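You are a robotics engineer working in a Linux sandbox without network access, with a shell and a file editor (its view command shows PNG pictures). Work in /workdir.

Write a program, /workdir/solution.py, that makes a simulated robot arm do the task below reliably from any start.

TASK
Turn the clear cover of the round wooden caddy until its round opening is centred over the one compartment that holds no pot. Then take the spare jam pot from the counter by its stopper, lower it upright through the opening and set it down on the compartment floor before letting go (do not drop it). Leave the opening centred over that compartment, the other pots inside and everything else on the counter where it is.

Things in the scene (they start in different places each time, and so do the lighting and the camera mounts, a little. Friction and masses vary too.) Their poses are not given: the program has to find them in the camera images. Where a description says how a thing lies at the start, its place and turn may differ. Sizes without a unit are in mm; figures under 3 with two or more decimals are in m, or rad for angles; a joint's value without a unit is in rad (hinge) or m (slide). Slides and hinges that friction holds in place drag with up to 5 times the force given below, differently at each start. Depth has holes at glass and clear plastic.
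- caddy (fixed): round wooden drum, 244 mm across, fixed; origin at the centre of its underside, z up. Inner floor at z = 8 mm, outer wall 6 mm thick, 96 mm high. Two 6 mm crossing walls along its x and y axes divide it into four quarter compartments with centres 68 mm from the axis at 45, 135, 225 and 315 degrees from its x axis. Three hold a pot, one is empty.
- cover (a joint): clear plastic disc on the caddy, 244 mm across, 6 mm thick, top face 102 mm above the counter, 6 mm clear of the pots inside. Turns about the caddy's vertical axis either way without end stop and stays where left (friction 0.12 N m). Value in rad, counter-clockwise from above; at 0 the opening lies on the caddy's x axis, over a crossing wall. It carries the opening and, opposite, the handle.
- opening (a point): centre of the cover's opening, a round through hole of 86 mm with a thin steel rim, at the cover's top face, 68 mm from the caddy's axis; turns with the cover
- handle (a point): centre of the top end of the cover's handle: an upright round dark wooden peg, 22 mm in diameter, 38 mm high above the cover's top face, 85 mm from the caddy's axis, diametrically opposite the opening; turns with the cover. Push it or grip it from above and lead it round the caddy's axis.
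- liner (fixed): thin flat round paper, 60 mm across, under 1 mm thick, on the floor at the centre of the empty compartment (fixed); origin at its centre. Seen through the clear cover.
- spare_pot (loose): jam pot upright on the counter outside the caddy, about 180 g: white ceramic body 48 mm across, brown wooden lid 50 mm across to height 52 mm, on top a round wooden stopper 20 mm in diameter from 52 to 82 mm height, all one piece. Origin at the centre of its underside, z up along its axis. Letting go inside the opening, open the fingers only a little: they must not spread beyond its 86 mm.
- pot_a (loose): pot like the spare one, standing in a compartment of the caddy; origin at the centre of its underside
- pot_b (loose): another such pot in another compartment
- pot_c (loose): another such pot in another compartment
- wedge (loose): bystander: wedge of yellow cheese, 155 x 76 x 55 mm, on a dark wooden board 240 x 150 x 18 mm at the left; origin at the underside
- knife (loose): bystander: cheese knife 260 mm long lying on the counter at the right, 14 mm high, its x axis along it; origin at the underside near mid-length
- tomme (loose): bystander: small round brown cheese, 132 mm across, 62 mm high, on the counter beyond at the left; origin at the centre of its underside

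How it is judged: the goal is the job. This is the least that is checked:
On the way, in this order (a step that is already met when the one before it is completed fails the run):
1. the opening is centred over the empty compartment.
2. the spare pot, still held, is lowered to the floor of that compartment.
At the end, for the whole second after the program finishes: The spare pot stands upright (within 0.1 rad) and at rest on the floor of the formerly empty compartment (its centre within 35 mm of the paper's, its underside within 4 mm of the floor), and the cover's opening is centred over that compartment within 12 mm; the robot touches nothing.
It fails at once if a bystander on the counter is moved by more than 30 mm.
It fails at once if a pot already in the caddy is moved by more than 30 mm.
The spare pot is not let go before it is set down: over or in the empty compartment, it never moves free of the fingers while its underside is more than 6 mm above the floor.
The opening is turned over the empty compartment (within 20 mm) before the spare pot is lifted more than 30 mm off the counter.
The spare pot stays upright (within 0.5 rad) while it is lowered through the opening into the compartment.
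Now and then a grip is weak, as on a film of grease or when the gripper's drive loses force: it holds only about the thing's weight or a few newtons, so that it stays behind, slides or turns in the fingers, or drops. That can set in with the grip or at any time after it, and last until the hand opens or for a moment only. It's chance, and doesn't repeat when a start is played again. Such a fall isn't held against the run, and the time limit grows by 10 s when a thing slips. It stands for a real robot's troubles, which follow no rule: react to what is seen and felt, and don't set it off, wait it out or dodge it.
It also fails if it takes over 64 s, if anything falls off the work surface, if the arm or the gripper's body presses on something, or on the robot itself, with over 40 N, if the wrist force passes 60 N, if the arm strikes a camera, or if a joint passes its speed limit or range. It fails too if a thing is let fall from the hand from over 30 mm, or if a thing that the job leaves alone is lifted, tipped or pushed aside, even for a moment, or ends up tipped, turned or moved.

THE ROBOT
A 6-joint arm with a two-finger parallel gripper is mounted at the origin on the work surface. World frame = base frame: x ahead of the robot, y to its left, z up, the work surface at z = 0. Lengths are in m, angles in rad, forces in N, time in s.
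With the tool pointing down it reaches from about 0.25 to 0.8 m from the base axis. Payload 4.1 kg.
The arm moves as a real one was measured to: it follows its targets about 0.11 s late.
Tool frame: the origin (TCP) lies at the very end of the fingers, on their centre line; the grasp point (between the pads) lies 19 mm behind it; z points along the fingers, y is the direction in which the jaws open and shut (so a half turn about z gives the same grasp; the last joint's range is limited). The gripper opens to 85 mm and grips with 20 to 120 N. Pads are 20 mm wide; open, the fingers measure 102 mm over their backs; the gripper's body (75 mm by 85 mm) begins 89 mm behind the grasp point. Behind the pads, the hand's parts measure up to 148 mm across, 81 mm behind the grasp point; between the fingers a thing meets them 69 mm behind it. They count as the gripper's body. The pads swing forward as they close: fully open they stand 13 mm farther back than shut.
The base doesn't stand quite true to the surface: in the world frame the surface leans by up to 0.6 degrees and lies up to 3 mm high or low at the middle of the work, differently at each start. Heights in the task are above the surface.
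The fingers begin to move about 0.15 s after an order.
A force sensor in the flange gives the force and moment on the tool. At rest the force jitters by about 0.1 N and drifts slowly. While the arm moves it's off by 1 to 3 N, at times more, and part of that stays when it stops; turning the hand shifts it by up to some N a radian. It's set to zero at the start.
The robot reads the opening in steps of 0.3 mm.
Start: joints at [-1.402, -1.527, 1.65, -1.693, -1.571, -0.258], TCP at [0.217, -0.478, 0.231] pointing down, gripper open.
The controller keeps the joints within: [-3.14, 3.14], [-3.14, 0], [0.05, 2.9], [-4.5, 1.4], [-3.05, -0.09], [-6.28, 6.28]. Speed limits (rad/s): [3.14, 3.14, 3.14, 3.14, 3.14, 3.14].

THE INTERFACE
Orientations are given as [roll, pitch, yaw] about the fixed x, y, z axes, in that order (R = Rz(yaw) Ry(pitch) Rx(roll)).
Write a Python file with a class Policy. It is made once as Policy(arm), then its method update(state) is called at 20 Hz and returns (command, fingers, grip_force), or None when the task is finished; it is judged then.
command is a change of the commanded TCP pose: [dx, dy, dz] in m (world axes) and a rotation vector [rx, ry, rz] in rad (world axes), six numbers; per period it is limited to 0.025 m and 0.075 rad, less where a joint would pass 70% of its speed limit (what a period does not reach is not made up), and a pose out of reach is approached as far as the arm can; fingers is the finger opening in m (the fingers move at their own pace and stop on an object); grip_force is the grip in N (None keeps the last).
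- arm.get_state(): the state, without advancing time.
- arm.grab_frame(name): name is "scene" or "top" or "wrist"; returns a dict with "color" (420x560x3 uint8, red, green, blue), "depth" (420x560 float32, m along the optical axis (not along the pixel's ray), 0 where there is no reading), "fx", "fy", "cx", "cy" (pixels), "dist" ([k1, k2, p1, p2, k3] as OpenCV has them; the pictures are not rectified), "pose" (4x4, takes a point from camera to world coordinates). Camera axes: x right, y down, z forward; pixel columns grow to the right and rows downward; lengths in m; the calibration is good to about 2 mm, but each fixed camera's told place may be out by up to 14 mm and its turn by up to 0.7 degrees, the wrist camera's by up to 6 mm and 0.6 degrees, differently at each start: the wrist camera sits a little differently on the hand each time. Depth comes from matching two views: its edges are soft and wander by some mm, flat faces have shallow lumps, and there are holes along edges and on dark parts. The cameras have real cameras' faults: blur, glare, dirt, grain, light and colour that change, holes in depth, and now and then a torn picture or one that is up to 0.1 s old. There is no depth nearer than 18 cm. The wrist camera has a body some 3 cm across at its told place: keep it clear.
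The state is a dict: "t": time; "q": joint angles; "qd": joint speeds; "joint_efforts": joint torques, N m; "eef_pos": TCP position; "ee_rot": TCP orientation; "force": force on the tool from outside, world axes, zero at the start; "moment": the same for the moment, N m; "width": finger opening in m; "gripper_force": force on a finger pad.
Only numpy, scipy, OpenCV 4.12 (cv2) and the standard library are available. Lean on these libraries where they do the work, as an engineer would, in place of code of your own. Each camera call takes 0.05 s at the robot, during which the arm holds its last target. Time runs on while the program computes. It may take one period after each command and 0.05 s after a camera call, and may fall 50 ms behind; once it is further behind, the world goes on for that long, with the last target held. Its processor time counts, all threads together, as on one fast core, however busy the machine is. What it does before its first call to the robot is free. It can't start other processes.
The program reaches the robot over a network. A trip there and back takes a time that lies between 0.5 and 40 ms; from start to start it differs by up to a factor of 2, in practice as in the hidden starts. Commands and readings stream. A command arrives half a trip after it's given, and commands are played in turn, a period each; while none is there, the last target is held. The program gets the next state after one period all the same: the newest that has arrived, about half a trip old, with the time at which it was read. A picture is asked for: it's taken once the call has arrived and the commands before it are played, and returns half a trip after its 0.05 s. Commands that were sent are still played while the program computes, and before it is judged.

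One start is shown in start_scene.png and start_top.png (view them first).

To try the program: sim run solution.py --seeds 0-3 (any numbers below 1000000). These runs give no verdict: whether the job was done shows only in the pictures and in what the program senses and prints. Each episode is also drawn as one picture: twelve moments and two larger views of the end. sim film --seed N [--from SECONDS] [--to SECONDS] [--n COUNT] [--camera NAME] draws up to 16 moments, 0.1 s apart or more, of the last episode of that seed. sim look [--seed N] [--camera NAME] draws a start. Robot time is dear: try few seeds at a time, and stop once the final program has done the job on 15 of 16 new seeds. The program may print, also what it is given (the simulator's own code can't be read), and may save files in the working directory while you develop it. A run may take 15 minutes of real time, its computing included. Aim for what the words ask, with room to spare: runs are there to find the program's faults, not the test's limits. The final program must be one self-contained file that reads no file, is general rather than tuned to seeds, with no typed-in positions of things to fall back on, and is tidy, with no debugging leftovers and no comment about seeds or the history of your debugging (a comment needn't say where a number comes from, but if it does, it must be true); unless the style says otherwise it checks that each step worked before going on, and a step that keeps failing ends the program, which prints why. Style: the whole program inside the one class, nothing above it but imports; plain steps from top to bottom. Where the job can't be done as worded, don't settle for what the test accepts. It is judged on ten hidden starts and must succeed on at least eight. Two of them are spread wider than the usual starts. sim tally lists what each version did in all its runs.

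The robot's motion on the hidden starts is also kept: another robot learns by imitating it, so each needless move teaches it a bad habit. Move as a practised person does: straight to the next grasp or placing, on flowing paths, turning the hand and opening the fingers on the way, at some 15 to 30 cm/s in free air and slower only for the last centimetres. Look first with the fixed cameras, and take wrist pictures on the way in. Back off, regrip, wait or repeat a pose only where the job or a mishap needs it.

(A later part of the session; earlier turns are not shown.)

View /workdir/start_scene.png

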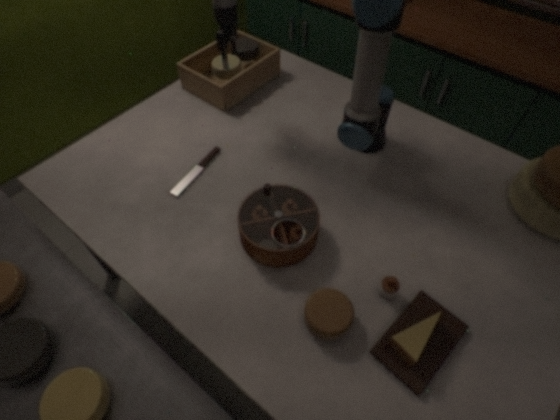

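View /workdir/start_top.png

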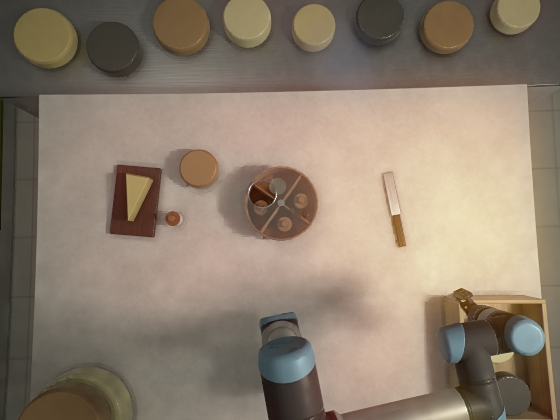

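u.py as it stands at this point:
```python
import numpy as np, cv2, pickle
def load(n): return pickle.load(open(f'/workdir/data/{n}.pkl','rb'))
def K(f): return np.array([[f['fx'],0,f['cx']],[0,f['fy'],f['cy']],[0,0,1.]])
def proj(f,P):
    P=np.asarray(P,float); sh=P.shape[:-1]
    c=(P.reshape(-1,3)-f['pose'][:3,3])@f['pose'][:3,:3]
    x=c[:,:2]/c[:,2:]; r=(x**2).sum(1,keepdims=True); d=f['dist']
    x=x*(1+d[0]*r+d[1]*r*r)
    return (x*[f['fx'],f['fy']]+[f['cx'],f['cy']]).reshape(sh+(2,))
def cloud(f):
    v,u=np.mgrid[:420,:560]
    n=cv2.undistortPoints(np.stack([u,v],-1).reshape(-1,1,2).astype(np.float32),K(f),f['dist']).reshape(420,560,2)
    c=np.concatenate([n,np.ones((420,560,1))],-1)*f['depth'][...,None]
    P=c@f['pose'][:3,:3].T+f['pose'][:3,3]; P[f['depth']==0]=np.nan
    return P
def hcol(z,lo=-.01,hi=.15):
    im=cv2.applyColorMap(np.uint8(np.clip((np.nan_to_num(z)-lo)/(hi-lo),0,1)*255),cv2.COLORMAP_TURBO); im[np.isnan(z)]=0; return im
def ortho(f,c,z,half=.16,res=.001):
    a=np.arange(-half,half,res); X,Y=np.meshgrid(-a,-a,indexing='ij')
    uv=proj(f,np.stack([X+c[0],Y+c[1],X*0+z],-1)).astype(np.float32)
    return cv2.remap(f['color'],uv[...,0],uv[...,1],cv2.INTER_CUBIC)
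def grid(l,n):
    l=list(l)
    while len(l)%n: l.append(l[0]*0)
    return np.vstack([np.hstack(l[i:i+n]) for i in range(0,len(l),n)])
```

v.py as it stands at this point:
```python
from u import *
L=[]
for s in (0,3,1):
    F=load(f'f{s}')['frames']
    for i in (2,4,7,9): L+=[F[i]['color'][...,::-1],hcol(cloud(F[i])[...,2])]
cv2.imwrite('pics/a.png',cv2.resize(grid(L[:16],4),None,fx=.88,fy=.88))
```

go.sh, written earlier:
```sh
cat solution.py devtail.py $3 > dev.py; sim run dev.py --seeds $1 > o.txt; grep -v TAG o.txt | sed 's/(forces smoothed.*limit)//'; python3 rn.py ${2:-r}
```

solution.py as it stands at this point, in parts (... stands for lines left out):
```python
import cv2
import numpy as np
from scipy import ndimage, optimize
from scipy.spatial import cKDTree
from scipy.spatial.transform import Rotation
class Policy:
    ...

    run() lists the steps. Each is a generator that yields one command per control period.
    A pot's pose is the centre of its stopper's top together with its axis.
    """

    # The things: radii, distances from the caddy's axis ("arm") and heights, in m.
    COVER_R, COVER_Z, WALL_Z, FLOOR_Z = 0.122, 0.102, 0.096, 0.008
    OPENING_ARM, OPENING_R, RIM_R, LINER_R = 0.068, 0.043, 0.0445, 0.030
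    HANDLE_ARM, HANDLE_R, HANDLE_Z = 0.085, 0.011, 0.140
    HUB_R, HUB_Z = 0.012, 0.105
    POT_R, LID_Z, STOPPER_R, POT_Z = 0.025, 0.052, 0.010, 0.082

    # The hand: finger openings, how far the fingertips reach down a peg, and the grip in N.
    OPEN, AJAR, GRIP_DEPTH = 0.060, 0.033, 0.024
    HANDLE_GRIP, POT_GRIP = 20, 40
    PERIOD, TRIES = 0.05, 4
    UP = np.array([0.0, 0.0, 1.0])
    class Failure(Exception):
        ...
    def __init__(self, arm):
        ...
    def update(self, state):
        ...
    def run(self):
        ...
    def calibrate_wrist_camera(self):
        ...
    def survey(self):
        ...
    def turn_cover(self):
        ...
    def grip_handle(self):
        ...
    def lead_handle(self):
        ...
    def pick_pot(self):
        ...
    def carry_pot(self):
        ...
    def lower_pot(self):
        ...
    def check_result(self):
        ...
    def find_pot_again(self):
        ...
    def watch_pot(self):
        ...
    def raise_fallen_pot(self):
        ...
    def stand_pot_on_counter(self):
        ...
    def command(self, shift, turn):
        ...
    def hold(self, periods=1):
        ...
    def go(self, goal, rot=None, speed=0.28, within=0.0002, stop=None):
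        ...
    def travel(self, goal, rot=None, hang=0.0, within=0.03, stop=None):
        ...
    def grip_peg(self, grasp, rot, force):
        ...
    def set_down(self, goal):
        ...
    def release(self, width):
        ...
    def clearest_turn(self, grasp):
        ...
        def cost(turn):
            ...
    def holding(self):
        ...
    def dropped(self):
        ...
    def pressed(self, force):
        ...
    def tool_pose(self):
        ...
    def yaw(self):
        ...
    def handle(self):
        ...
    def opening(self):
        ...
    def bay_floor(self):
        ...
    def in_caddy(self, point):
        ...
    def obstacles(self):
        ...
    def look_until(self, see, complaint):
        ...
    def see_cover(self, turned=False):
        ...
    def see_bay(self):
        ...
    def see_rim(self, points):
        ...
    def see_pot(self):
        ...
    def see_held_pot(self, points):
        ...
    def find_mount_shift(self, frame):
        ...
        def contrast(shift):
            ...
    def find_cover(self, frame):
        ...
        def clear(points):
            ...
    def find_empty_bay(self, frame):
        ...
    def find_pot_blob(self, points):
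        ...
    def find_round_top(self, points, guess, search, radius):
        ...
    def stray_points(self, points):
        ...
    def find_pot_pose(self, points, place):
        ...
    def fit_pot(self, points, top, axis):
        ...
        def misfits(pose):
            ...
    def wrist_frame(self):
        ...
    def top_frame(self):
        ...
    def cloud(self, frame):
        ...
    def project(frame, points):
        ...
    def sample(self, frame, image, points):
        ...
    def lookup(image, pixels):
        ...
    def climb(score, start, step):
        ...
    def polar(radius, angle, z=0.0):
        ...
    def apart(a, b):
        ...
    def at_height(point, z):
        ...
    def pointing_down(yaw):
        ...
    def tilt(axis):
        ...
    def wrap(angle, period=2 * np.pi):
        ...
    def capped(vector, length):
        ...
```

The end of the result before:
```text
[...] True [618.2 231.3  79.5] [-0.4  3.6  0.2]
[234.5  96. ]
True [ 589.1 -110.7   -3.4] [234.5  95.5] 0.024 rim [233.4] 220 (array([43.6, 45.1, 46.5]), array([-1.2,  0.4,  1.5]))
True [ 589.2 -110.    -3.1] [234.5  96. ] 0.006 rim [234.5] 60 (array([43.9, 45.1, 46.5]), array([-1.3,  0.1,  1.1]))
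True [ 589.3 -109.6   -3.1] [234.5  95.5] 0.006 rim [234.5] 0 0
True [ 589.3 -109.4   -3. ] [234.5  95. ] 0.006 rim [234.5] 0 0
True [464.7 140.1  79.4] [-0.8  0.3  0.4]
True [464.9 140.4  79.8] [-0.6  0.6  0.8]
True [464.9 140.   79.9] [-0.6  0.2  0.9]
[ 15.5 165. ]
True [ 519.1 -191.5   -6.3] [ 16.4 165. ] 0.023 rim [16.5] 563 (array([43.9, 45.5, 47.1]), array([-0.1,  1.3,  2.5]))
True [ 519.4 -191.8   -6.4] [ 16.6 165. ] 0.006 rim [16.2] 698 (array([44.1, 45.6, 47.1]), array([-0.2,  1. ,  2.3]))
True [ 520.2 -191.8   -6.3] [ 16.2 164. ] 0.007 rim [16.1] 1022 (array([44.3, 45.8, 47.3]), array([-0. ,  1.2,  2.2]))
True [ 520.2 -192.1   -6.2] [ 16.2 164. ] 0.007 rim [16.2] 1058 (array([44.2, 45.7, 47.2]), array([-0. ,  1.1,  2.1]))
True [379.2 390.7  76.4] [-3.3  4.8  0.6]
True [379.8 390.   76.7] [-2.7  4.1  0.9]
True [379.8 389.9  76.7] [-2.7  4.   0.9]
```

```bash
cd /workdir; sed -i 's/0.043, 0.0445/0.043, 0.0455/' solution.py; bash go.sh 0-3
cat > lg.py <<'E'
from u import *; import sys
np.set_printoptions(precision=1,suppress=True,linewidth=170)
L=load(sys.argv[1])['log']; a,b=map(float,sys.argv[2:4]); k=int(sys.argv[4]) if len(sys.argv)>4 else 1
for p,l in list(zip(L,L[1:]))[::k]:
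    if a<=l['t']<=b: print('%.2f'%l['t'],l['eef_pos']*1e3,'v%3.0f'%(np.linalg.norm(l['eef_pos']-p['eef_pos'])/max(1e-3,l['t']-p['t'])*1e3),'cz %.1f'%(l['cmd'][2]*1e3),'F',l['force'],'w %.1f g %.0f'%(l['width']*1e3,l['gripper_force']),l['where'])
E
python3 -c "import matplotlib"
```

```text
seed 0: ran (13.33 s)
  peaks : {'wrist_N': 12.54, 'joint_speed': 0.34}
  printed:
    0.00 survey [565.9 -29.2   0. ] [190.5 224.5] pot [554.3 173.3  82. ] shift [-1.1 -3.6  1.8] 4
    2.52 cover True [558.1 -31.3  -1.6] [191.2]
    2.92 cover True [558.5 -31.3  -1.2] [191.2]
    5.54 cover True [558.2 -31.6  -0.9] [223.8]
    6.65 pot True [545.7 171.6  81.6] [-0.9  0.7  0.5]
    9.66 rim True [558.2 -31.6  -0.9] [224.3] off 0.2
    9.66 held 1716 0.43 [1.4 5.4 4.5] tilt 0.02
    10.87 set_down True [ 0.3 -0.1  3.8]
    11.92 pot True [509.5 -78.6  88.2] [-0.1  0.5 -0.9]
    11.92 rim True [558.2 -31.6  -0.9] [224.3] off 0.2
    Done: the pot stands in the compartment, under the opening.
seed 1: ran (15.54 s)
  peaks : {'wrist_N': 14.45, 'joint_speed': 0.41}
  printed:
    0.00 survey [621.4 -58.2   0. ] [129.5 270.5] pot [606.3 250.7  82. ] shift [ 4.6 -2.6  0.3] 4
    2.32 cover True [633.  -82.1  -2.9] [130.1]
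    2.73 cover True [633.8 -82.7  -2.6] [130.1]
    6.79 cover True [633.8 -80.7  -2.3] [270.1]
    8.15 pot True [618.5 229.1  79.3] [-0.1  0.9 -0.3]
    11.92 rim True [633.8 -80.7  -2.3] [270.1] off 0.4
    11.92 held 675 0.33 [-0.3  2.1  4.8] tilt 0.01
    13.07 set_down True [ 0.3 -0.1  4.7]
    14.12 pot True [ 634.1 -148.5   87.5] [ 0.1  0.2 -0.2]
    14.12 rim True [633.8 -80.7  -2.3] [270.3] off 0.3
    Done: the pot stands in the compartment, under the opening.
seed 2: ran (15.16 s)
  peaks : {'wrist_N': 16.9, 'joint_speed': 0.39}
  printed:
    0.00 survey [ 602.5 -105.4    0. ] [234.5  96.5] pot [476.  142.7  82. ] shift [-0.5 -4.  -1.7] 4
    2.48 cover True [ 587.6 -110.2   -3.4] [233.6]
    2.88 cover True [ 587.8 -109.6   -2.9] [234.2]
    6.89 cover True [ 589.6 -109.5   -4.2] [96.]
    8.71 pot True [465.6 140.2  79.9] [2.5 1.6 2. ]
    11.57 rim True [ 589.6 -109.5   -4.2] [96.6] off 0.1
    11.57 held 1447 0.34 [-2.8  4.9  4.5] tilt 0.01
    12.69 set_down True [ 0.3 -0.1  5.4]
    13.74 pot True [582.  -41.7  86.8] [0.2 0.2 0.9]
    13.74 rim True [ 589.6 -109.5   -4.2] [96.6] off 0.1
    Done: the pot stands in the compartment, under the opening.
seed 3: ran (17.16 s)
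  peaks : {'wrist_N': 11.76, 'joint_speed': 0.43}
  printed:
    0.00 survey [ 522.  -201.4    0. ] [ 15.5 165. ] pot [382.6 377.6  82. ] shift [ 0.3 -0.3  3.4] 4
    1.48 cover True [ 519.5 -192.    -6.4] [16.]
    1.88 cover True [ 520.  -191.8   -6.4] [16.4]
    6.05 cover True [ 520.1 -192.5   -4.8] [164.5]
    8.87 pot True [383.  389.9  76.6] [ 2.4  3.5 -0.6]
    13.03 rim True [ 520.1 -192.5   -4.8] [164.9] off 0.1
    13.03 held 1851 0.43 [-1.4  2.6  3.5] tilt 0.02
    14.69 set_down True [ 0.2 -0.1 -1.2]
    15.74 pot True [ 453.4 -175.2   83.9] [-1.1 -0.3 -1.3]
    15.74 rim True [ 520.1 -192.5   -4.8] [164.7] off 0.3
    Done: the pot stands in the compartment, under the opening.
seed 0 drawn, picture: /workdir/pics/film_24_0.png
seed 1 drawn, picture: /workdir/pics/film_24_1.png
seed 2 drawn, picture: /workdir/pics/film_24_2.png
seed 3 drawn, picture: /workdir/pics/film_24_3.png
4 run
Traceback (most recent call last):
  File "<string>", line 1, in <module>
    import matplotlib
ModuleNotFoundError: No module named 'matplotlib'
```

View /workdir/pics/film_24_1.png

```bash
cd /workdir; python3 lg.py r1 1.9 12 2; python3 lg.py r1 12 15; python3 lg.py r3 13.8 15.2; cat > v.py <<'E'
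from u import *
L=[]
for s in (0,1,2):
    F=load(f'r{s}')['frames']
    for i in (-3,-1): L+=[F[i]['color'][100:320,130:430,::-1],hcol(cloud(F[i])[...,2],0,.2)[100:320,130:430]]
cv2.imwrite('pics/a.png',cv2.resize(grid(L,4),None,fx=1.6,fy=1.6))
E
python3 v.py
```

View /workdir/pics/a.png

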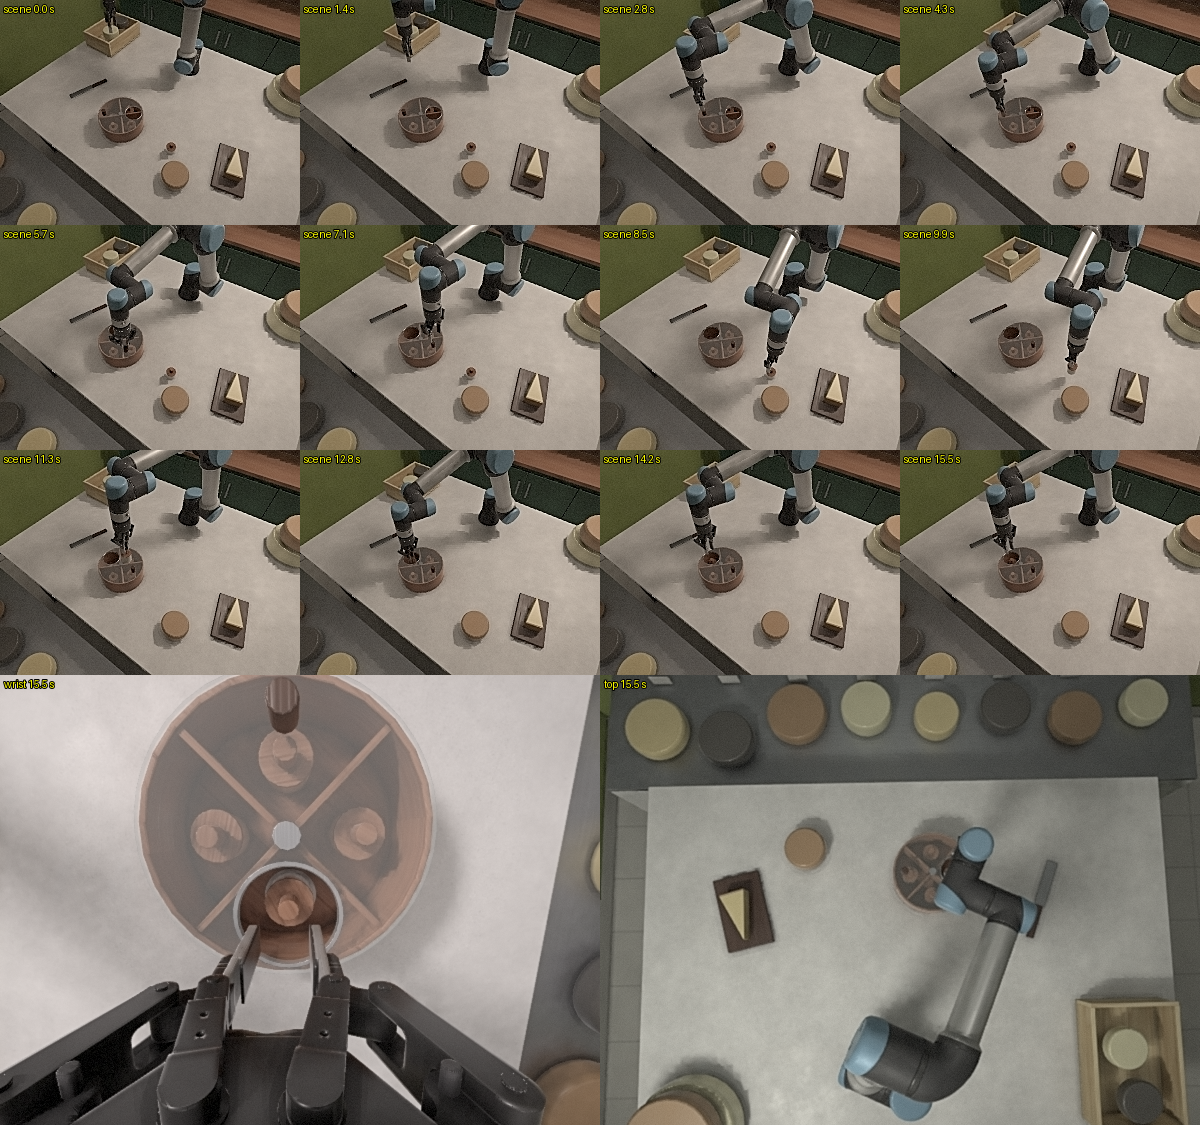

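```text
1.97 [ 557.1 -215.7  219.3] v280 cz 217.9 F [0.6 2.4 0.4] w 59.9 g 0 turn_cover/grip_handle/go
2.07 [ 579.3 -198.6  218.5] v280 cz 217.1 F [ 0.2  0.5 -0.5] w 59.9 g 0 turn_cover/grip_handle/go
2.17 [ 601.4 -181.5  217.8] v280 cz 216.4 F [ 1.1  1.5 -1.1] w 59.9 g 0 turn_cover/grip_handle/go
2.27 [ 623.1 -164.7  217. ] v270 cz 215.8 F [1.5 0.9 0.4] w 59.9 g 0 turn_cover/grip_handle/go
2.42 [ 648.8 -144.4  215.8] v186 cz 208.7 F [0.9 1.4 0.2] w 59.9 g 0 turn_cover/grip_handle/go
2.52 [ 659.4 -138.2  213. ] v140 cz 194.3 F [0.3 1.8 1.5] w 59.9 g 0 turn_cover/grip_handle/go
2.62 [ 671.7 -134.6  203.2] v168 cz 178.6 F [1.2 2.8 1.6] w 59.9 g 0 turn_cover/grip_handle/go
2.73 [ 679.8 -137.1  188.2] v174 cz 167.6 F [ 1.1  0.7 -0.3] w 59.9 g 0 turn_cover/grip_handle/grip_peg/go
2.89 [ 684.6 -142.5  171.8] v 63 cz 157.6 F [0.4 1.3 1.2] w 59.9 g 0 turn_cover/grip_handle/grip_peg/go
2.99 [ 685.5 -143.5  163.7] v 90 cz 147.7 F [0.8 0.9 0.3] w 59.9 g 0 turn_cover/grip_handle/grip_peg/go
3.09 [ 686.1 -144.3  153.9] v 99 cz 137.7 F [ 0.6  1.6 -0.8] w 59.9 g 0 turn_cover/grip_handle/grip_peg/go
3.19 [ 686.7 -145.2  144. ] v100 cz 127.8 F [ 1.1  0.8 -0.2] w 59.9 g 0 turn_cover/grip_handle/grip_peg/go
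3.29 [ 687.3 -146.   134.1] v100 cz 118.0 F [1.3 1.5 0.2] w 59.9 g 0 turn_cover/grip_handle/grip_peg/go
3.39 [ 687.9 -146.8  124.2] v 99 cz 114.0 F [1.1 0.7 0.3] w 59.9 g 0 turn_cover/grip_handle/grip_peg/go
3.49 [ 688.2 -147.3  116.6] v 63 cz 113.5 F [ 1.7  1.2 -1.5] w 59.9 g 0 turn_cover/grip_handle/grip_peg/go
3.59 [ 688.4 -147.6  114. ] v 18 cz 113.5 F [ 1.8  1.9 -0.6] w 59.9 g 0 turn_cover/grip_handle/grip_peg/hold
3.69 [ 688.5 -147.6  113.5] v  3 cz 113.5 F [ 1.4  1.4 -0.3] w 59.9 g 0 turn_cover/grip_handle/grip_peg/hold
3.79 [ 688.6 -147.7  113.5] v  0 cz 113.5 F [ 1.4  1.9 -0.6] w 47.8 g 0 turn_cover/grip_handle/grip_peg/hold
3.89 [ 688.6 -147.7  113.5] v  0 cz 113.5 F [ 1.5  1.7 -0.5] w 32.9 g 0 turn_cover/grip_handle/grip_peg/hold
3.99 [ 688.8 -147.5  113.7] v  6 cz 113.5 F [ 0.9  2.9 -1.8] w 20.6 g 22 turn_cover/grip_handle/grip_peg/hold
4.09 [ 688.8 -147.5  113.7] v  1 cz 113.5 F [1.8 3.  0.7] w 20.6 g 22 turn_cover/lead_handle
4.19 [ 689.2 -147.1  113.6] v  8 cz 113.5 F [-4.1  0.2  3.3] w 20.6 g 22 turn_cover/lead_handle
4.29 [ 692.  -144.6  113.6] v 46 cz 113.5 F [-2.8  0.7  2.4] w 20.6 g 22 turn_cover/lead_handle
4.39 [ 697.  -139.6  113.6] v 79 cz 113.5 F [-0.5 -2.   1.3] w 20.6 g 22 turn_cover/lead_handle
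4.49 [ 703.4 -131.8  113.6] v106 cz 113.5 F [ 3.9 -2.3 -0.8] w 20.6 g 22 turn_cover/lead_handle
4.59 [ 709.4 -122.4  113.5] v114 cz 113.5 F [ 7.2 -3.9 -2.6] w 20.6 g 22 turn_cover/lead_handle
4.69 [ 714.2 -111.9  113.5] v115 cz 113.5 F [12.6 -4.  -5.2] w 20.6 g 22 turn_cover/lead_handle
4.79 [ 717.7 -100.9  113.5] v117 cz 113.5 F [14.3 -2.  -5.3] w 20.6 g 21 turn_cover/lead_handle
4.89 [719.7 -89.3 113.5] v117 cz 113.5 F [14.5 -0.1 -5.6] w 20.6 g 21 turn_cover/lead_handle
4.99 [720.1 -77.6 113.5] v118 cz 113.5 F [13.5  1.5 -4.3] w 20.6 g 21 turn_cover/lead_handle
5.09 [718.8 -65.9 113.4] v118 cz 113.5 F [12.1  3.4 -3.8] w 20.6 g 21 turn_cover/lead_handle
5.19 [716.  -54.5 113.4] v118 cz 113.5 F [11.8  4.1 -3.4] w 20.6 g 22 turn_cover/lead_handle
5.29 [711.6 -43.6 113.4] v118 cz 113.5 F [10.   4.6 -3.5] w 20.6 g 22 turn_cover/lead_handle
5.39 [705.8 -33.4 113.5] v118 cz 113.5 F [ 9.9  6.  -3.8] w 20.6 g 22 turn_cover/lead_handle
5.49 [698.6 -24.  113.5] v118 cz 113.5 F [10.1  7.5 -3.1] w 20.6 g 22 turn_cover/lead_handle
5.59 [690.2 -15.8 113.6] v118 cz 113.5 F [ 8.6  9.  -2.6] w 20.6 g 22 turn_cover/lead_handle
5.69 [680.8  -8.8 113.6] v118 cz 113.5 F [ 7.9  7.8 -2. ] w 20.6 g 22 turn_cover/lead_handle
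5.79 [670.5  -3.1 113.7] v118 cz 113.5 F [ 7.2  8.8 -1.1] w 20.6 g 22 turn_cover/lead_handle
5.89 [659.8   1.  113.7] v113 cz 113.5 F [ 6.1  8.8 -1.3] w 20.6 g 22 turn_cover/lead_handle
5.99 [650.2   3.4 113.8] v 94 cz 113.5 F [ 4.7  7.7 -0.1] w 20.6 g 22 turn_cover/lead_handle
6.09 [642.5   4.4 113.8] v 72 cz 113.5 F [ 5.1  7.9 -0.8] w 20.6 g 22 turn_cover/lead_handle
6.19 [637.1   4.8 113.9] v 48 cz 113.5 F [ 4.6  7.6 -0.6] w 20.6 g 22 turn_cover/release/hold
6.29 [634.5   4.8 113.9] v 18 cz 113.5 F [ 4.4  7.4 -0.2] w 20.6 g 22 turn_cover/release/hold
6.39 [633.4   4.9 113.6] v 14 cz 113.5 F [-3.9  8.2  0.4] w 25.2 g 0 turn_cover/release/hold
6.49 [633.    5.  113.5] v  2 cz 121.7 F [-3.1  8.2 -0.3] w 40.1 g 0 turn_cover/go
6.59 [632.8   5.  116.7] v 50 cz 141.0 F [-3.   7.9 -1.5] w 55.3 g 0 turn_cover/go
6.69 [632.8   5.  129.1] v150 cz 163.4 F [-3.9  7.7 -0.7] w 59.9 g 0 turn_cover/go
6.79 [633.1   5.  149.6] v215 cz 180.3 F [-3.3  8.1 -1.3] w 59.9 g 0 pick_pot/travel/go
6.95 [633.2   5.7 173.2] v 96 cz 190.7 F [-4.1  7.8 -0.4] w 59.9 g 0 pick_pot/travel/go
7.05 [632.7  11.8 184.2] v137 cz 194.2 F [-2.3  6.5 -0.5] w 59.9 g 0 pick_pot/travel/go
7.15 [632.   26.1 191.8] v175 cz 191.2 F [-3.1  7.7  0.5] w 59.9 g 0 pick_pot/travel/go
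7.25 [630.6  48.4 192.7] v241 cz 187.2 F [-4.   7.1  0.1] w 59.9 g 0 pick_pot/travel/go
7.35 [628.8  75.  189.6] v274 cz 183.2 F [-4.3  6.5  0.1] w 59.9 g 0 pick_pot/travel/go
7.45 [627.  102.6 185.8] v279 cz 179.2 F [-3.1  8.   1. ] w 59.9 g 0 pick_pot/travel/go
7.55 [625.2 130.2 181.8] v280 cz 175.4 F [-3.7  6.7  0.1] w 59.9 g 0 pick_pot/travel/go
7.65 [623.4 157.6 177.8] v274 cz 172.3 F [-3.9  7.1 -0. ] w 59.9 g 0 pick_pot/travel/go
7.75 [621.7 182.1 174.3] v238 cz 167.2 F [-3.4  7.2  1. ] w 59.9 g 0 pick_pot/go
7.85 [620.5 201.9 170.7] v191 cz 152.6 F [-3.8  8.9  1.1] w 59.9 g 0 pick_pot/go
7.95 [619.6 216.8 161.5] v176 cz 133.0 F [-2.2  8.4  2.1] w 59.9 g 0 pick_pot/go
8.05 [619.1 224.8 145. ] v188 cz 117.5 F [-4.4  9.7 -0.1] w 59.9 g 0 pick_pot/go
8.15 [618.7 227.  127.4] v170 cz 106.9 F [-3.2  8.3  0.1] w 59.9 g 0 pick_pot/grip_peg/go
8.32 [618.6 227.8 111.3] v 56 cz 96.9 F [-3.4  7.6  0.9] w 59.9 g 0 pick_pot/grip_peg/go
8.42 [618.7 228.1 103. ] v 91 cz 86.9 F [-3.3  8.4  0.7] w 59.9 g 0 pick_pot/grip_peg/go
8.52 [618.6 228.3  93.2] v 99 cz 76.9 F [-4.   8.4  0.4] w 59.9 g 0 pick_pot/grip_peg/go
8.62 [618.6 228.5  83.2] v100 cz 66.9 F [-3.6  8.7 -0.2] w 59.9 g 0 pick_pot/grip_peg/go
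8.72 [618.6 228.7  73.2] v100 cz 57.8 F [-3.7  8.5 -0.1] w 59.9 g 0 pick_pot/grip_peg/go
8.82 [618.5 228.9  63.5] v 95 cz 55.7 F [-3.5  7.4  0.3] w 59.9 g 0 pick_pot/grip_peg/go
8.92 [618.3 229.   57.5] v 45 cz 55.5 F [-4.3  8.3 -0.3] w 59.9 g 0 pick_pot/grip_peg/hold
9.02 [618.4 229.   55.7] v 10 cz 55.5 F [-3.3  8.  -0.4] w 59.9 g 0 pick_pot/grip_peg/hold
9.12 [618.5 229.1  55.5] v  1 cz 55.5 F [-3.1  7.8 -0.1] w 55.3 g 0 pick_pot/grip_peg/hold
9.22 [618.5 229.1  55.5] v  0 cz 55.5 F [-3.   7.9  0.1] w 40.3 g 0 pick_pot/grip_peg/hold
9.32 [618.5 229.1  55.5] v  0 cz 55.5 F [-3.3  8.1  0. ] w 25.4 g 0 pick_pot/grip_peg/hold
9.42 [618.6 229.1  55.7] v  5 cz 55.5 F [-3.5  7.8  2.5] w 17.0 g 41 pick_pot/grip_peg/hold
9.52 [618.6 229.1  55.8] v  1 cz 63.7 F [-3.2  7.9  1.8] w 17.0 g 41 carry_pot/travel/go
9.62 [618.1 229.   58.6] v 46 cz 83.0 F [-3.5  8.6 -2.7] w 17.0 g 40 carry_pot/travel/go
9.72 [618.  229.   70.9] v150 cz 110.7 F [-3.8  8.2 -3.1] w 17.0 g 40 carry_pot/travel/go
9.82 [618.3 229.   93.5] v248 cz 138.7 F [-2.5  8.2 -2. ] w 17.0 g 40 carry_pot/travel/go
9.92 [618.6 229.1 120.8] v277 cz 166.2 F [-3.3  8.2 -2.3] w 17.0 g 40 carry_pot/travel/go
10.02 [618.7 229.1 148.6] v277 cz 189.3 F [-3.6  8.9 -2. ] w 17.0 g 40 carry_pot/travel/go
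10.12 [618.8 229.1 174.4] v248 cz 206.9 F [-3.2  8.3 -1. ] w 17.0 g 40 carry_pot/travel/go
10.22 [618.8 228.4 195.4] v197 cz 218.7 F [-3.1  8.3 -1.1] w 17.0 g 40 carry_pot/travel/go
10.32 [618.9 222.1 210.8] v163 cz 224.2 F [-3.2  9.1 -0.6] w 17.0 g 40 carry_pot/travel/go
10.42 [619.5 207.1 220.3] v190 cz 224.5 F [-3.5 10.3 -1.2] w 17.0 g 40 carry_pot/travel/go
10.52 [620.6 183.7 223.7] v252 cz 224.6 F [-3.1  8.2 -1.6] w 17.0 g 40 carry_pot/travel/go
10.62 [621.6 156.4 224.3] v276 cz 224.7 F [-2.9  8.5 -1.7] w 17.0 g 40 carry_pot/travel/go
10.72 [622.8 128.6 224.5] v279 cz 224.8 F [-3.6  7.9 -0.9] w 17.0 g 40 carry_pot/travel/go
10.82 [623.9 100.6 224.6] v280 cz 224.9 F [-4.   9.9 -1.7] w 17.0 g 40 carry_pot/travel/go
10.92 [625.1  72.6 224.7] v280 cz 225.0 F [-2.9  9.2 -1.6] w 17.0 g 40 carry_pot/travel/go
11.02 [626.2  44.7 224.8] v280 cz 225.1 F [-3.5  8.9 -1.5] w 17.0 g 40 carry_pot/travel/go
11.12 [627.3  16.7 224.9] v280 cz 225.2 F [-3.1  8.4 -1.3] w 17.0 g 40 carry_pot/travel/go
11.22 [628.5 -11.3 225. ] v280 cz 225.3 F [-3.5  8.9 -1.3] w 17.0 g 40 carry_pot/travel/go
11.32 [629.6 -39.2 225.1] v280 cz 225.4 F [-3.1 10.7 -1. ] w 17.0 g 40 carry_pot/travel/go
11.42 [630.8 -67.2 225.2] v279 cz 225.5 F [-2.5  8.3 -2.7] w 17.0 g 40 carry_pot/travel/go
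11.52 [631.8 -93.5 225.3] v255 cz 223.0 F [-3.2  7.4 -1.7] w 17.0 g 40 carry_pot/go
11.62 [ 632.7 -115.5  224.7] v210 cz 211.0 F [-4.6  7.3 -1.1] w 17.0 g 40 carry_pot/go
11.72 [ 633.5 -132.7  218. ] v181 cz 193.9 F [-3.1  7.  -0.1] w 17.0 g 40 carry_pot/go
11.82 [ 633.8 -142.9  204.1] v173 cz 180.7 F [-3.1  7.3 -0.9] w 17.0 g 40 carry_pot/go
11.92 [ 633.7 -146.5  188.9] v148 cz 169.3 F [-3.4  8.3 -1.7] w 17.0 g 40 lower_pot/set_down/set_down/go
12.03 [ 633.6 -147.9  178.2] v 99 cz 162.3 F [-2.9  7.6 -1.7] w 17.0 g 40 lower_pot/set_down/set_down/go
12.07 [ 633.9 -148.2  175. ] v 65 cz 155.3 F [-2.7  8.3 -0.2] w 17.0 g 40 lower_pot/set_down/set_down/go
12.12 [ 634.  -148.3  170. ] v101 cz 148.3 F [-2.8  8.2 -1. ] w 17.0 g 40 lower_pot/set_down/set_down/go
12.18 [ 634.  -148.4  163.7] v126 cz 141.3 F [-3.7  8.5 -1.2] w 17.0 g 40 lower_pot/set_down/set_down/go
12.22 [ 633.9 -148.4  156.9] v136 cz 134.3 F [-4.3  9.   0.1] w 17.0 g 40 lower_pot/set_down/set_down/go
12.28 [ 633.9 -148.4  149.9] v139 cz 127.3 F [-3.4  8.5 -1.1] w 17.0 g 40 lower_pot/set_down/set_down/go
12.32 [ 633.9 -148.4  142.9] v140 cz 120.3 F [-2.9  7.5 -1.6] w 17.0 g 40 lower_pot/set_down/set_down/go
12.38 [ 633.9 -148.4  135.9] v140 cz 113.3 F [-3.8  7.9 -1.6] w 17.0 g 40 lower_pot/set_down/set_down/go
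12.43 [ 633.9 -148.5  129. ] v140 cz 106.3 F [-3.6  8.1 -0. ] w 17.0 g 40 lower_pot/set_down/set_down/go
12.47 [ 633.9 -148.5  122. ] v140 cz 99.3 F [-3.4  8.4 -1.2] w 17.0 g 40 lower_pot/set_down/set_down/go
12.53 [ 633.9 -148.5  115. ] v140 cz 92.3 F [-3.5  8.2 -0.7] w 17.0 g 40 lower_pot/set_down/set_down/go
12.57 [ 633.9 -148.6  108. ] v140 cz 85.3 F [-3.6  8.9 -0.6] w 17.0 g 40 lower_pot/set_down/set_down/go
12.62 [ 633.9 -148.6  100.9] v140 cz 78.3 F [-3.2  8.5 -1.4] w 17.0 g 40 lower_pot/set_down/set_down/go
12.68 [ 633.9 -148.6   93.9] v141 cz 72.1 F [-3.1  8.6 -0.2] w 17.0 g 40 lower_pot/set_down/set_down/go
12.72 [ 633.9 -148.6   86.9] v139 cz 67.3 F [-3.8  7.5 -0.6] w 17.0 g 40 lower_pot/set_down/set_down/go
12.78 [ 633.9 -148.6   80.2] v135 cz 64.5 F [-3.3  7.9 -1.5] w 17.0 g 40 lower_pot/set_down/set_down/go
12.82 [ 633.8 -148.6   74.1] v121 cz 63.5 F [-2.9  8.1 -1.4] w 17.0 g 40 lower_pot/set_down/set_down/go
12.88 [ 633.7 -148.6   69.2] v 98 cz 63.0 F [-3.3  8.1 -2.3] w 17.0 g 40 lower_pot/set_down/set_down/go
12.93 [ 633.6 -148.6   65.9] v 66 cz 62.5 F [-3.   8.1 -1.8] w 17.0 g 40 lower_pot/set_down/set_down/go
12.97 [ 633.7 -148.6   64.1] v 36 cz 62.0 F [-2.8  7.9 -1.4] w 17.0 g 40 lower_pot/set_down/set_down/go
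13.03 [ 634.1 -148.8   63.6] v 13 cz 63.6 F [-5.6  9.2 12.5] w 17.0 g 42 lower_pot/set_down/set_down
13.07 [ 634.3 -148.8   63.5] v  5 cz 63.6 F [-7.1 10.4 16.6] w 17.0 g 42 lower_pot/release/hold
13.12 [ 634.2 -148.8   63.7] v  3 cz 63.6 F [-5.3  8.9  8.5] w 17.0 g 41 lower_pot/release/hold
13.18 [ 634.1 -148.8   63.8] v  4 cz 63.6 F [-5.1  8.1  4.5] w 17.0 g 41 lower_pot/release/hold
13.22 [ 634.  -148.8   63.8] v  1 cz 63.6 F [-4.8  8.   3.5] w 17.0 g 41 lower_pot/release/hold
13.28 [ 634.  -148.7   63.7] v  2 cz 63.6 F [-3.4  7.9  0.5] w 21.8 g 0 lower_pot/release/hold
13.32 [ 634.  -148.7   63.7] v  1 cz 63.6 F [-3.1  8.   0.6] w 29.3 g 0 lower_pot/release/hold
13.38 [ 634.  -148.7   63.7] v  0 cz 66.4 F [-3.3  8.1  0.8] w 32.9 g 0 lower_pot/go
13.43 [ 633.9 -148.7   63.7] v  1 cz 71.9 F [-3.   7.9  0.2] w 32.9 g 0 lower_pot/go
13.47 [ 633.8 -148.7   64.4] v 14 cz 80.1 F [-3.3  8.3 -0.2] w 32.9 g 0 lower_pot/go
13.53 [ 633.7 -148.6   66.9] v 50 cz 90.1 F [-2.8  8.1 -2.1] w 32.9 g 0 lower_pot/go
13.57 [ 633.7 -148.6   71.7] v 97 cz 100.1 F [-4.   7.5 -1.9] w 32.9 g 0 lower_pot/go
13.62 [ 633.7 -148.6   79. ] v145 cz 110.1 F [-2.8  8.1 -1.7] w 32.9 g 0 lower_pot/go
13.68 [ 633.9 -148.7   87.9] v178 cz 120.1 F [-3.3  7.8 -0.8] w 32.9 g 0 lower_pot/go
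13.72 [ 634.  -148.7   97.6] v193 cz 129.4 F [-3.5  8.3 -1.5] w 32.9 g 0 lower_pot/go
13.78 [ 634.1 -148.8  107.4] v198 cz 137.4 F [-2.7  7.7 -0.5] w 32.9 g 0 lower_pot/go
13.82 [ 634.1 -148.8  117.2] v196 cz 143.9 F [-2.9  8.7 -1.3] w 32.9 g 0 lower_pot/go
13.88 [ 634.2 -148.8  126.4] v184 cz 149.1 F [-2.7  8.1  0.1] w 32.9 g 0 lower_pot/go
13.93 [ 634.2 -148.8  134.6] v163 cz 152.6 F [-3.3  8.3 -0.2] w 32.9 g 0 lower_pot/go
13.97 [ 634.2 -148.8  141.5] v138 cz 153.9 F [-2.9  8.3  0.9] w 32.9 g 0 lower_pot/go
14.03 [ 634.2 -148.8  147. ] v109 cz 154.4 F [-3.6  7.9 -0.1] w 32.9 g 0 lower_pot/go
14.07 [ 634.2 -148.8  150.7] v 75 cz 154.6 F [-3.4  8.7  0.6] w 32.9 g 0 lower_pot/go
14.12 [ 634.2 -148.8  152.9] v 43 cz 154.6 F [-3.3  8.4  0.2] w 32.9 g 0 
13.84 [ 454.4 -174.7   84.5] v138 cz 67.3 F [-0.9 -3.  -3.4] w 17.0 g 40 lower_pot/set_down/set_down/go
13.89 [ 454.3 -174.7   78.1] v127 cz 66.0 F [-1.7 -3.  -3.3] w 17.0 g 40 lower_pot/set_down/set_down/go
13.94 [ 454.2 -174.7   72.9] v106 cz 65.5 F [-1.3 -2.2 -3.6] w 17.0 g 40 lower_pot/set_down/set_down/go
13.99 [ 454.1 -174.6   69.1] v 75 cz 65.0 F [-1.  -2.5 -3.5] w 17.0 g 40 lower_pot/set_down/set_down/go
14.04 [ 454.2 -174.7   67. ] v 42 cz 64.5 F [-1.3 -2.2 -3.3] w 17.0 g 40 lower_pot/set_down/set_down/go
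14.09 [ 454.2 -174.7   65.8] v 24 cz 64.0 F [-1.5 -2.2 -3.5] w 17.0 g 40 lower_pot/set_down/set_down/go
14.14 [ 454.2 -174.7   65.1] v 15 cz 63.5 F [-1.5 -2.3 -2.9] w 17.0 g 40 lower_pot/set_down/set_down/go
14.19 [ 454.3 -174.8   64.5] v 12 cz 63.0 F [-0.8 -2.3 -2.6] w 17.0 g 40 lower_pot/set_down/set_down/go
14.24 [ 454.3 -174.8   64. ] v 11 cz 62.5 F [-0.9 -2.4 -3. ] w 17.0 g 40 lower_pot/set_down/set_down/go
14.29 [ 454.3 -174.8   63.5] v 10 cz 62.0 F [-0.6 -2.4 -3.3] w 17.0 g 40 lower_pot/set_down/set_down/go
14.34 [ 454.3 -174.8   63. ] v 10 cz 61.5 F [-0.6 -2.2 -3. ] w 17.0 g 40 lower_pot/set_down/set_down/go
14.39 [ 454.3 -174.8   62.5] v 10 cz 61.0 F [-0.9 -3.1 -2.7] w 17.0 g 40 lower_pot/set_down/set_down/go
14.44 [ 454.3 -174.8   62. ] v 10 cz 60.5 F [-0.7 -2.9 -3. ] w 17.0 g 40 lower_pot/set_down/set_down/go
14.49 [ 454.3 -174.8   61.5] v 10 cz 60.0 F [-0.9 -2.1 -3. ] w 17.0 g 40 lower_pot/set_down/set_down/go
14.54 [ 454.3 -174.8   61. ] v 10 cz 59.5 F [-1.5 -2.2 -3. ] w 17.0 g 40 lower_pot/set_down/set_down/go
14.59 [ 454.3 -174.8   60.5] v 10 cz 59.0 F [-1.8 -2.2 -2.7] w 17.0 g 40 lower_pot/set_down/set_down/go
14.64 [ 454.5 -174.9   60.1] v  8 cz 60.1 F [-1.6 -2.6  3.4] w 17.0 g 41 lower_pot/set_down/set_down
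14.69 [ 454.7 -175.    60. ] v  5 cz 60.1 F [-5.2  0.4 13.4] w 17.0 g 42 lower_pot/release/hold
14.74 [ 454.7 -175.    60.1] v  2 cz 60.1 F [-3.  -1.1  4.9] w 17.0 g 41 lower_pot/release/hold
14.79 [ 454.6 -175.    60.1] v  2 cz 60.1 F [-1.9 -2.   0.6] w 17.0 g 41 lower_pot/release/hold
14.84 [ 454.5 -174.9   60.2] v  1 cz 60.1 F [-1.9 -2.5 -0.2] w 17.0 g 41 lower_pot/release/hold
14.89 [ 454.4 -174.9   60.1] v  3 cz 60.1 F [-1.9 -1.8 -1. ] w 21.8 g 0 lower_pot/release/hold
14.94 [ 454.4 -174.9   60.1] v  0 cz 60.1 F [-1.7 -2.1 -1. ] w 29.3 g 0 lower_pot/release/hold
14.99 [ 454.4 -174.9   60.1] v  0 cz 62.9 F [-1.6 -2.2 -1. ] w 32.9 g 0 lower_pot/go
15.04 [ 454.4 -174.9   60.1] v  1 cz 68.4 F [-1.9 -2.4 -1.2] w 32.9 g 0 lower_pot/go
15.09 [ 454.3 -174.8   60.9] v 15 cz 76.6 F [-1.4 -2.7 -2.3] w 32.9 g 0 lower_pot/go
15.14 [ 454.2 -174.7   63.4] v 51 cz 86.6 F [-0.7 -2.1 -1.6] w 32.9 g 0 lower_pot/go
15.19 [ 454.2 -174.7   68.3] v 98 cz 96.6 F [-0.5 -2.5 -2. ] w 32.9 g 0 lower_pot/go
```

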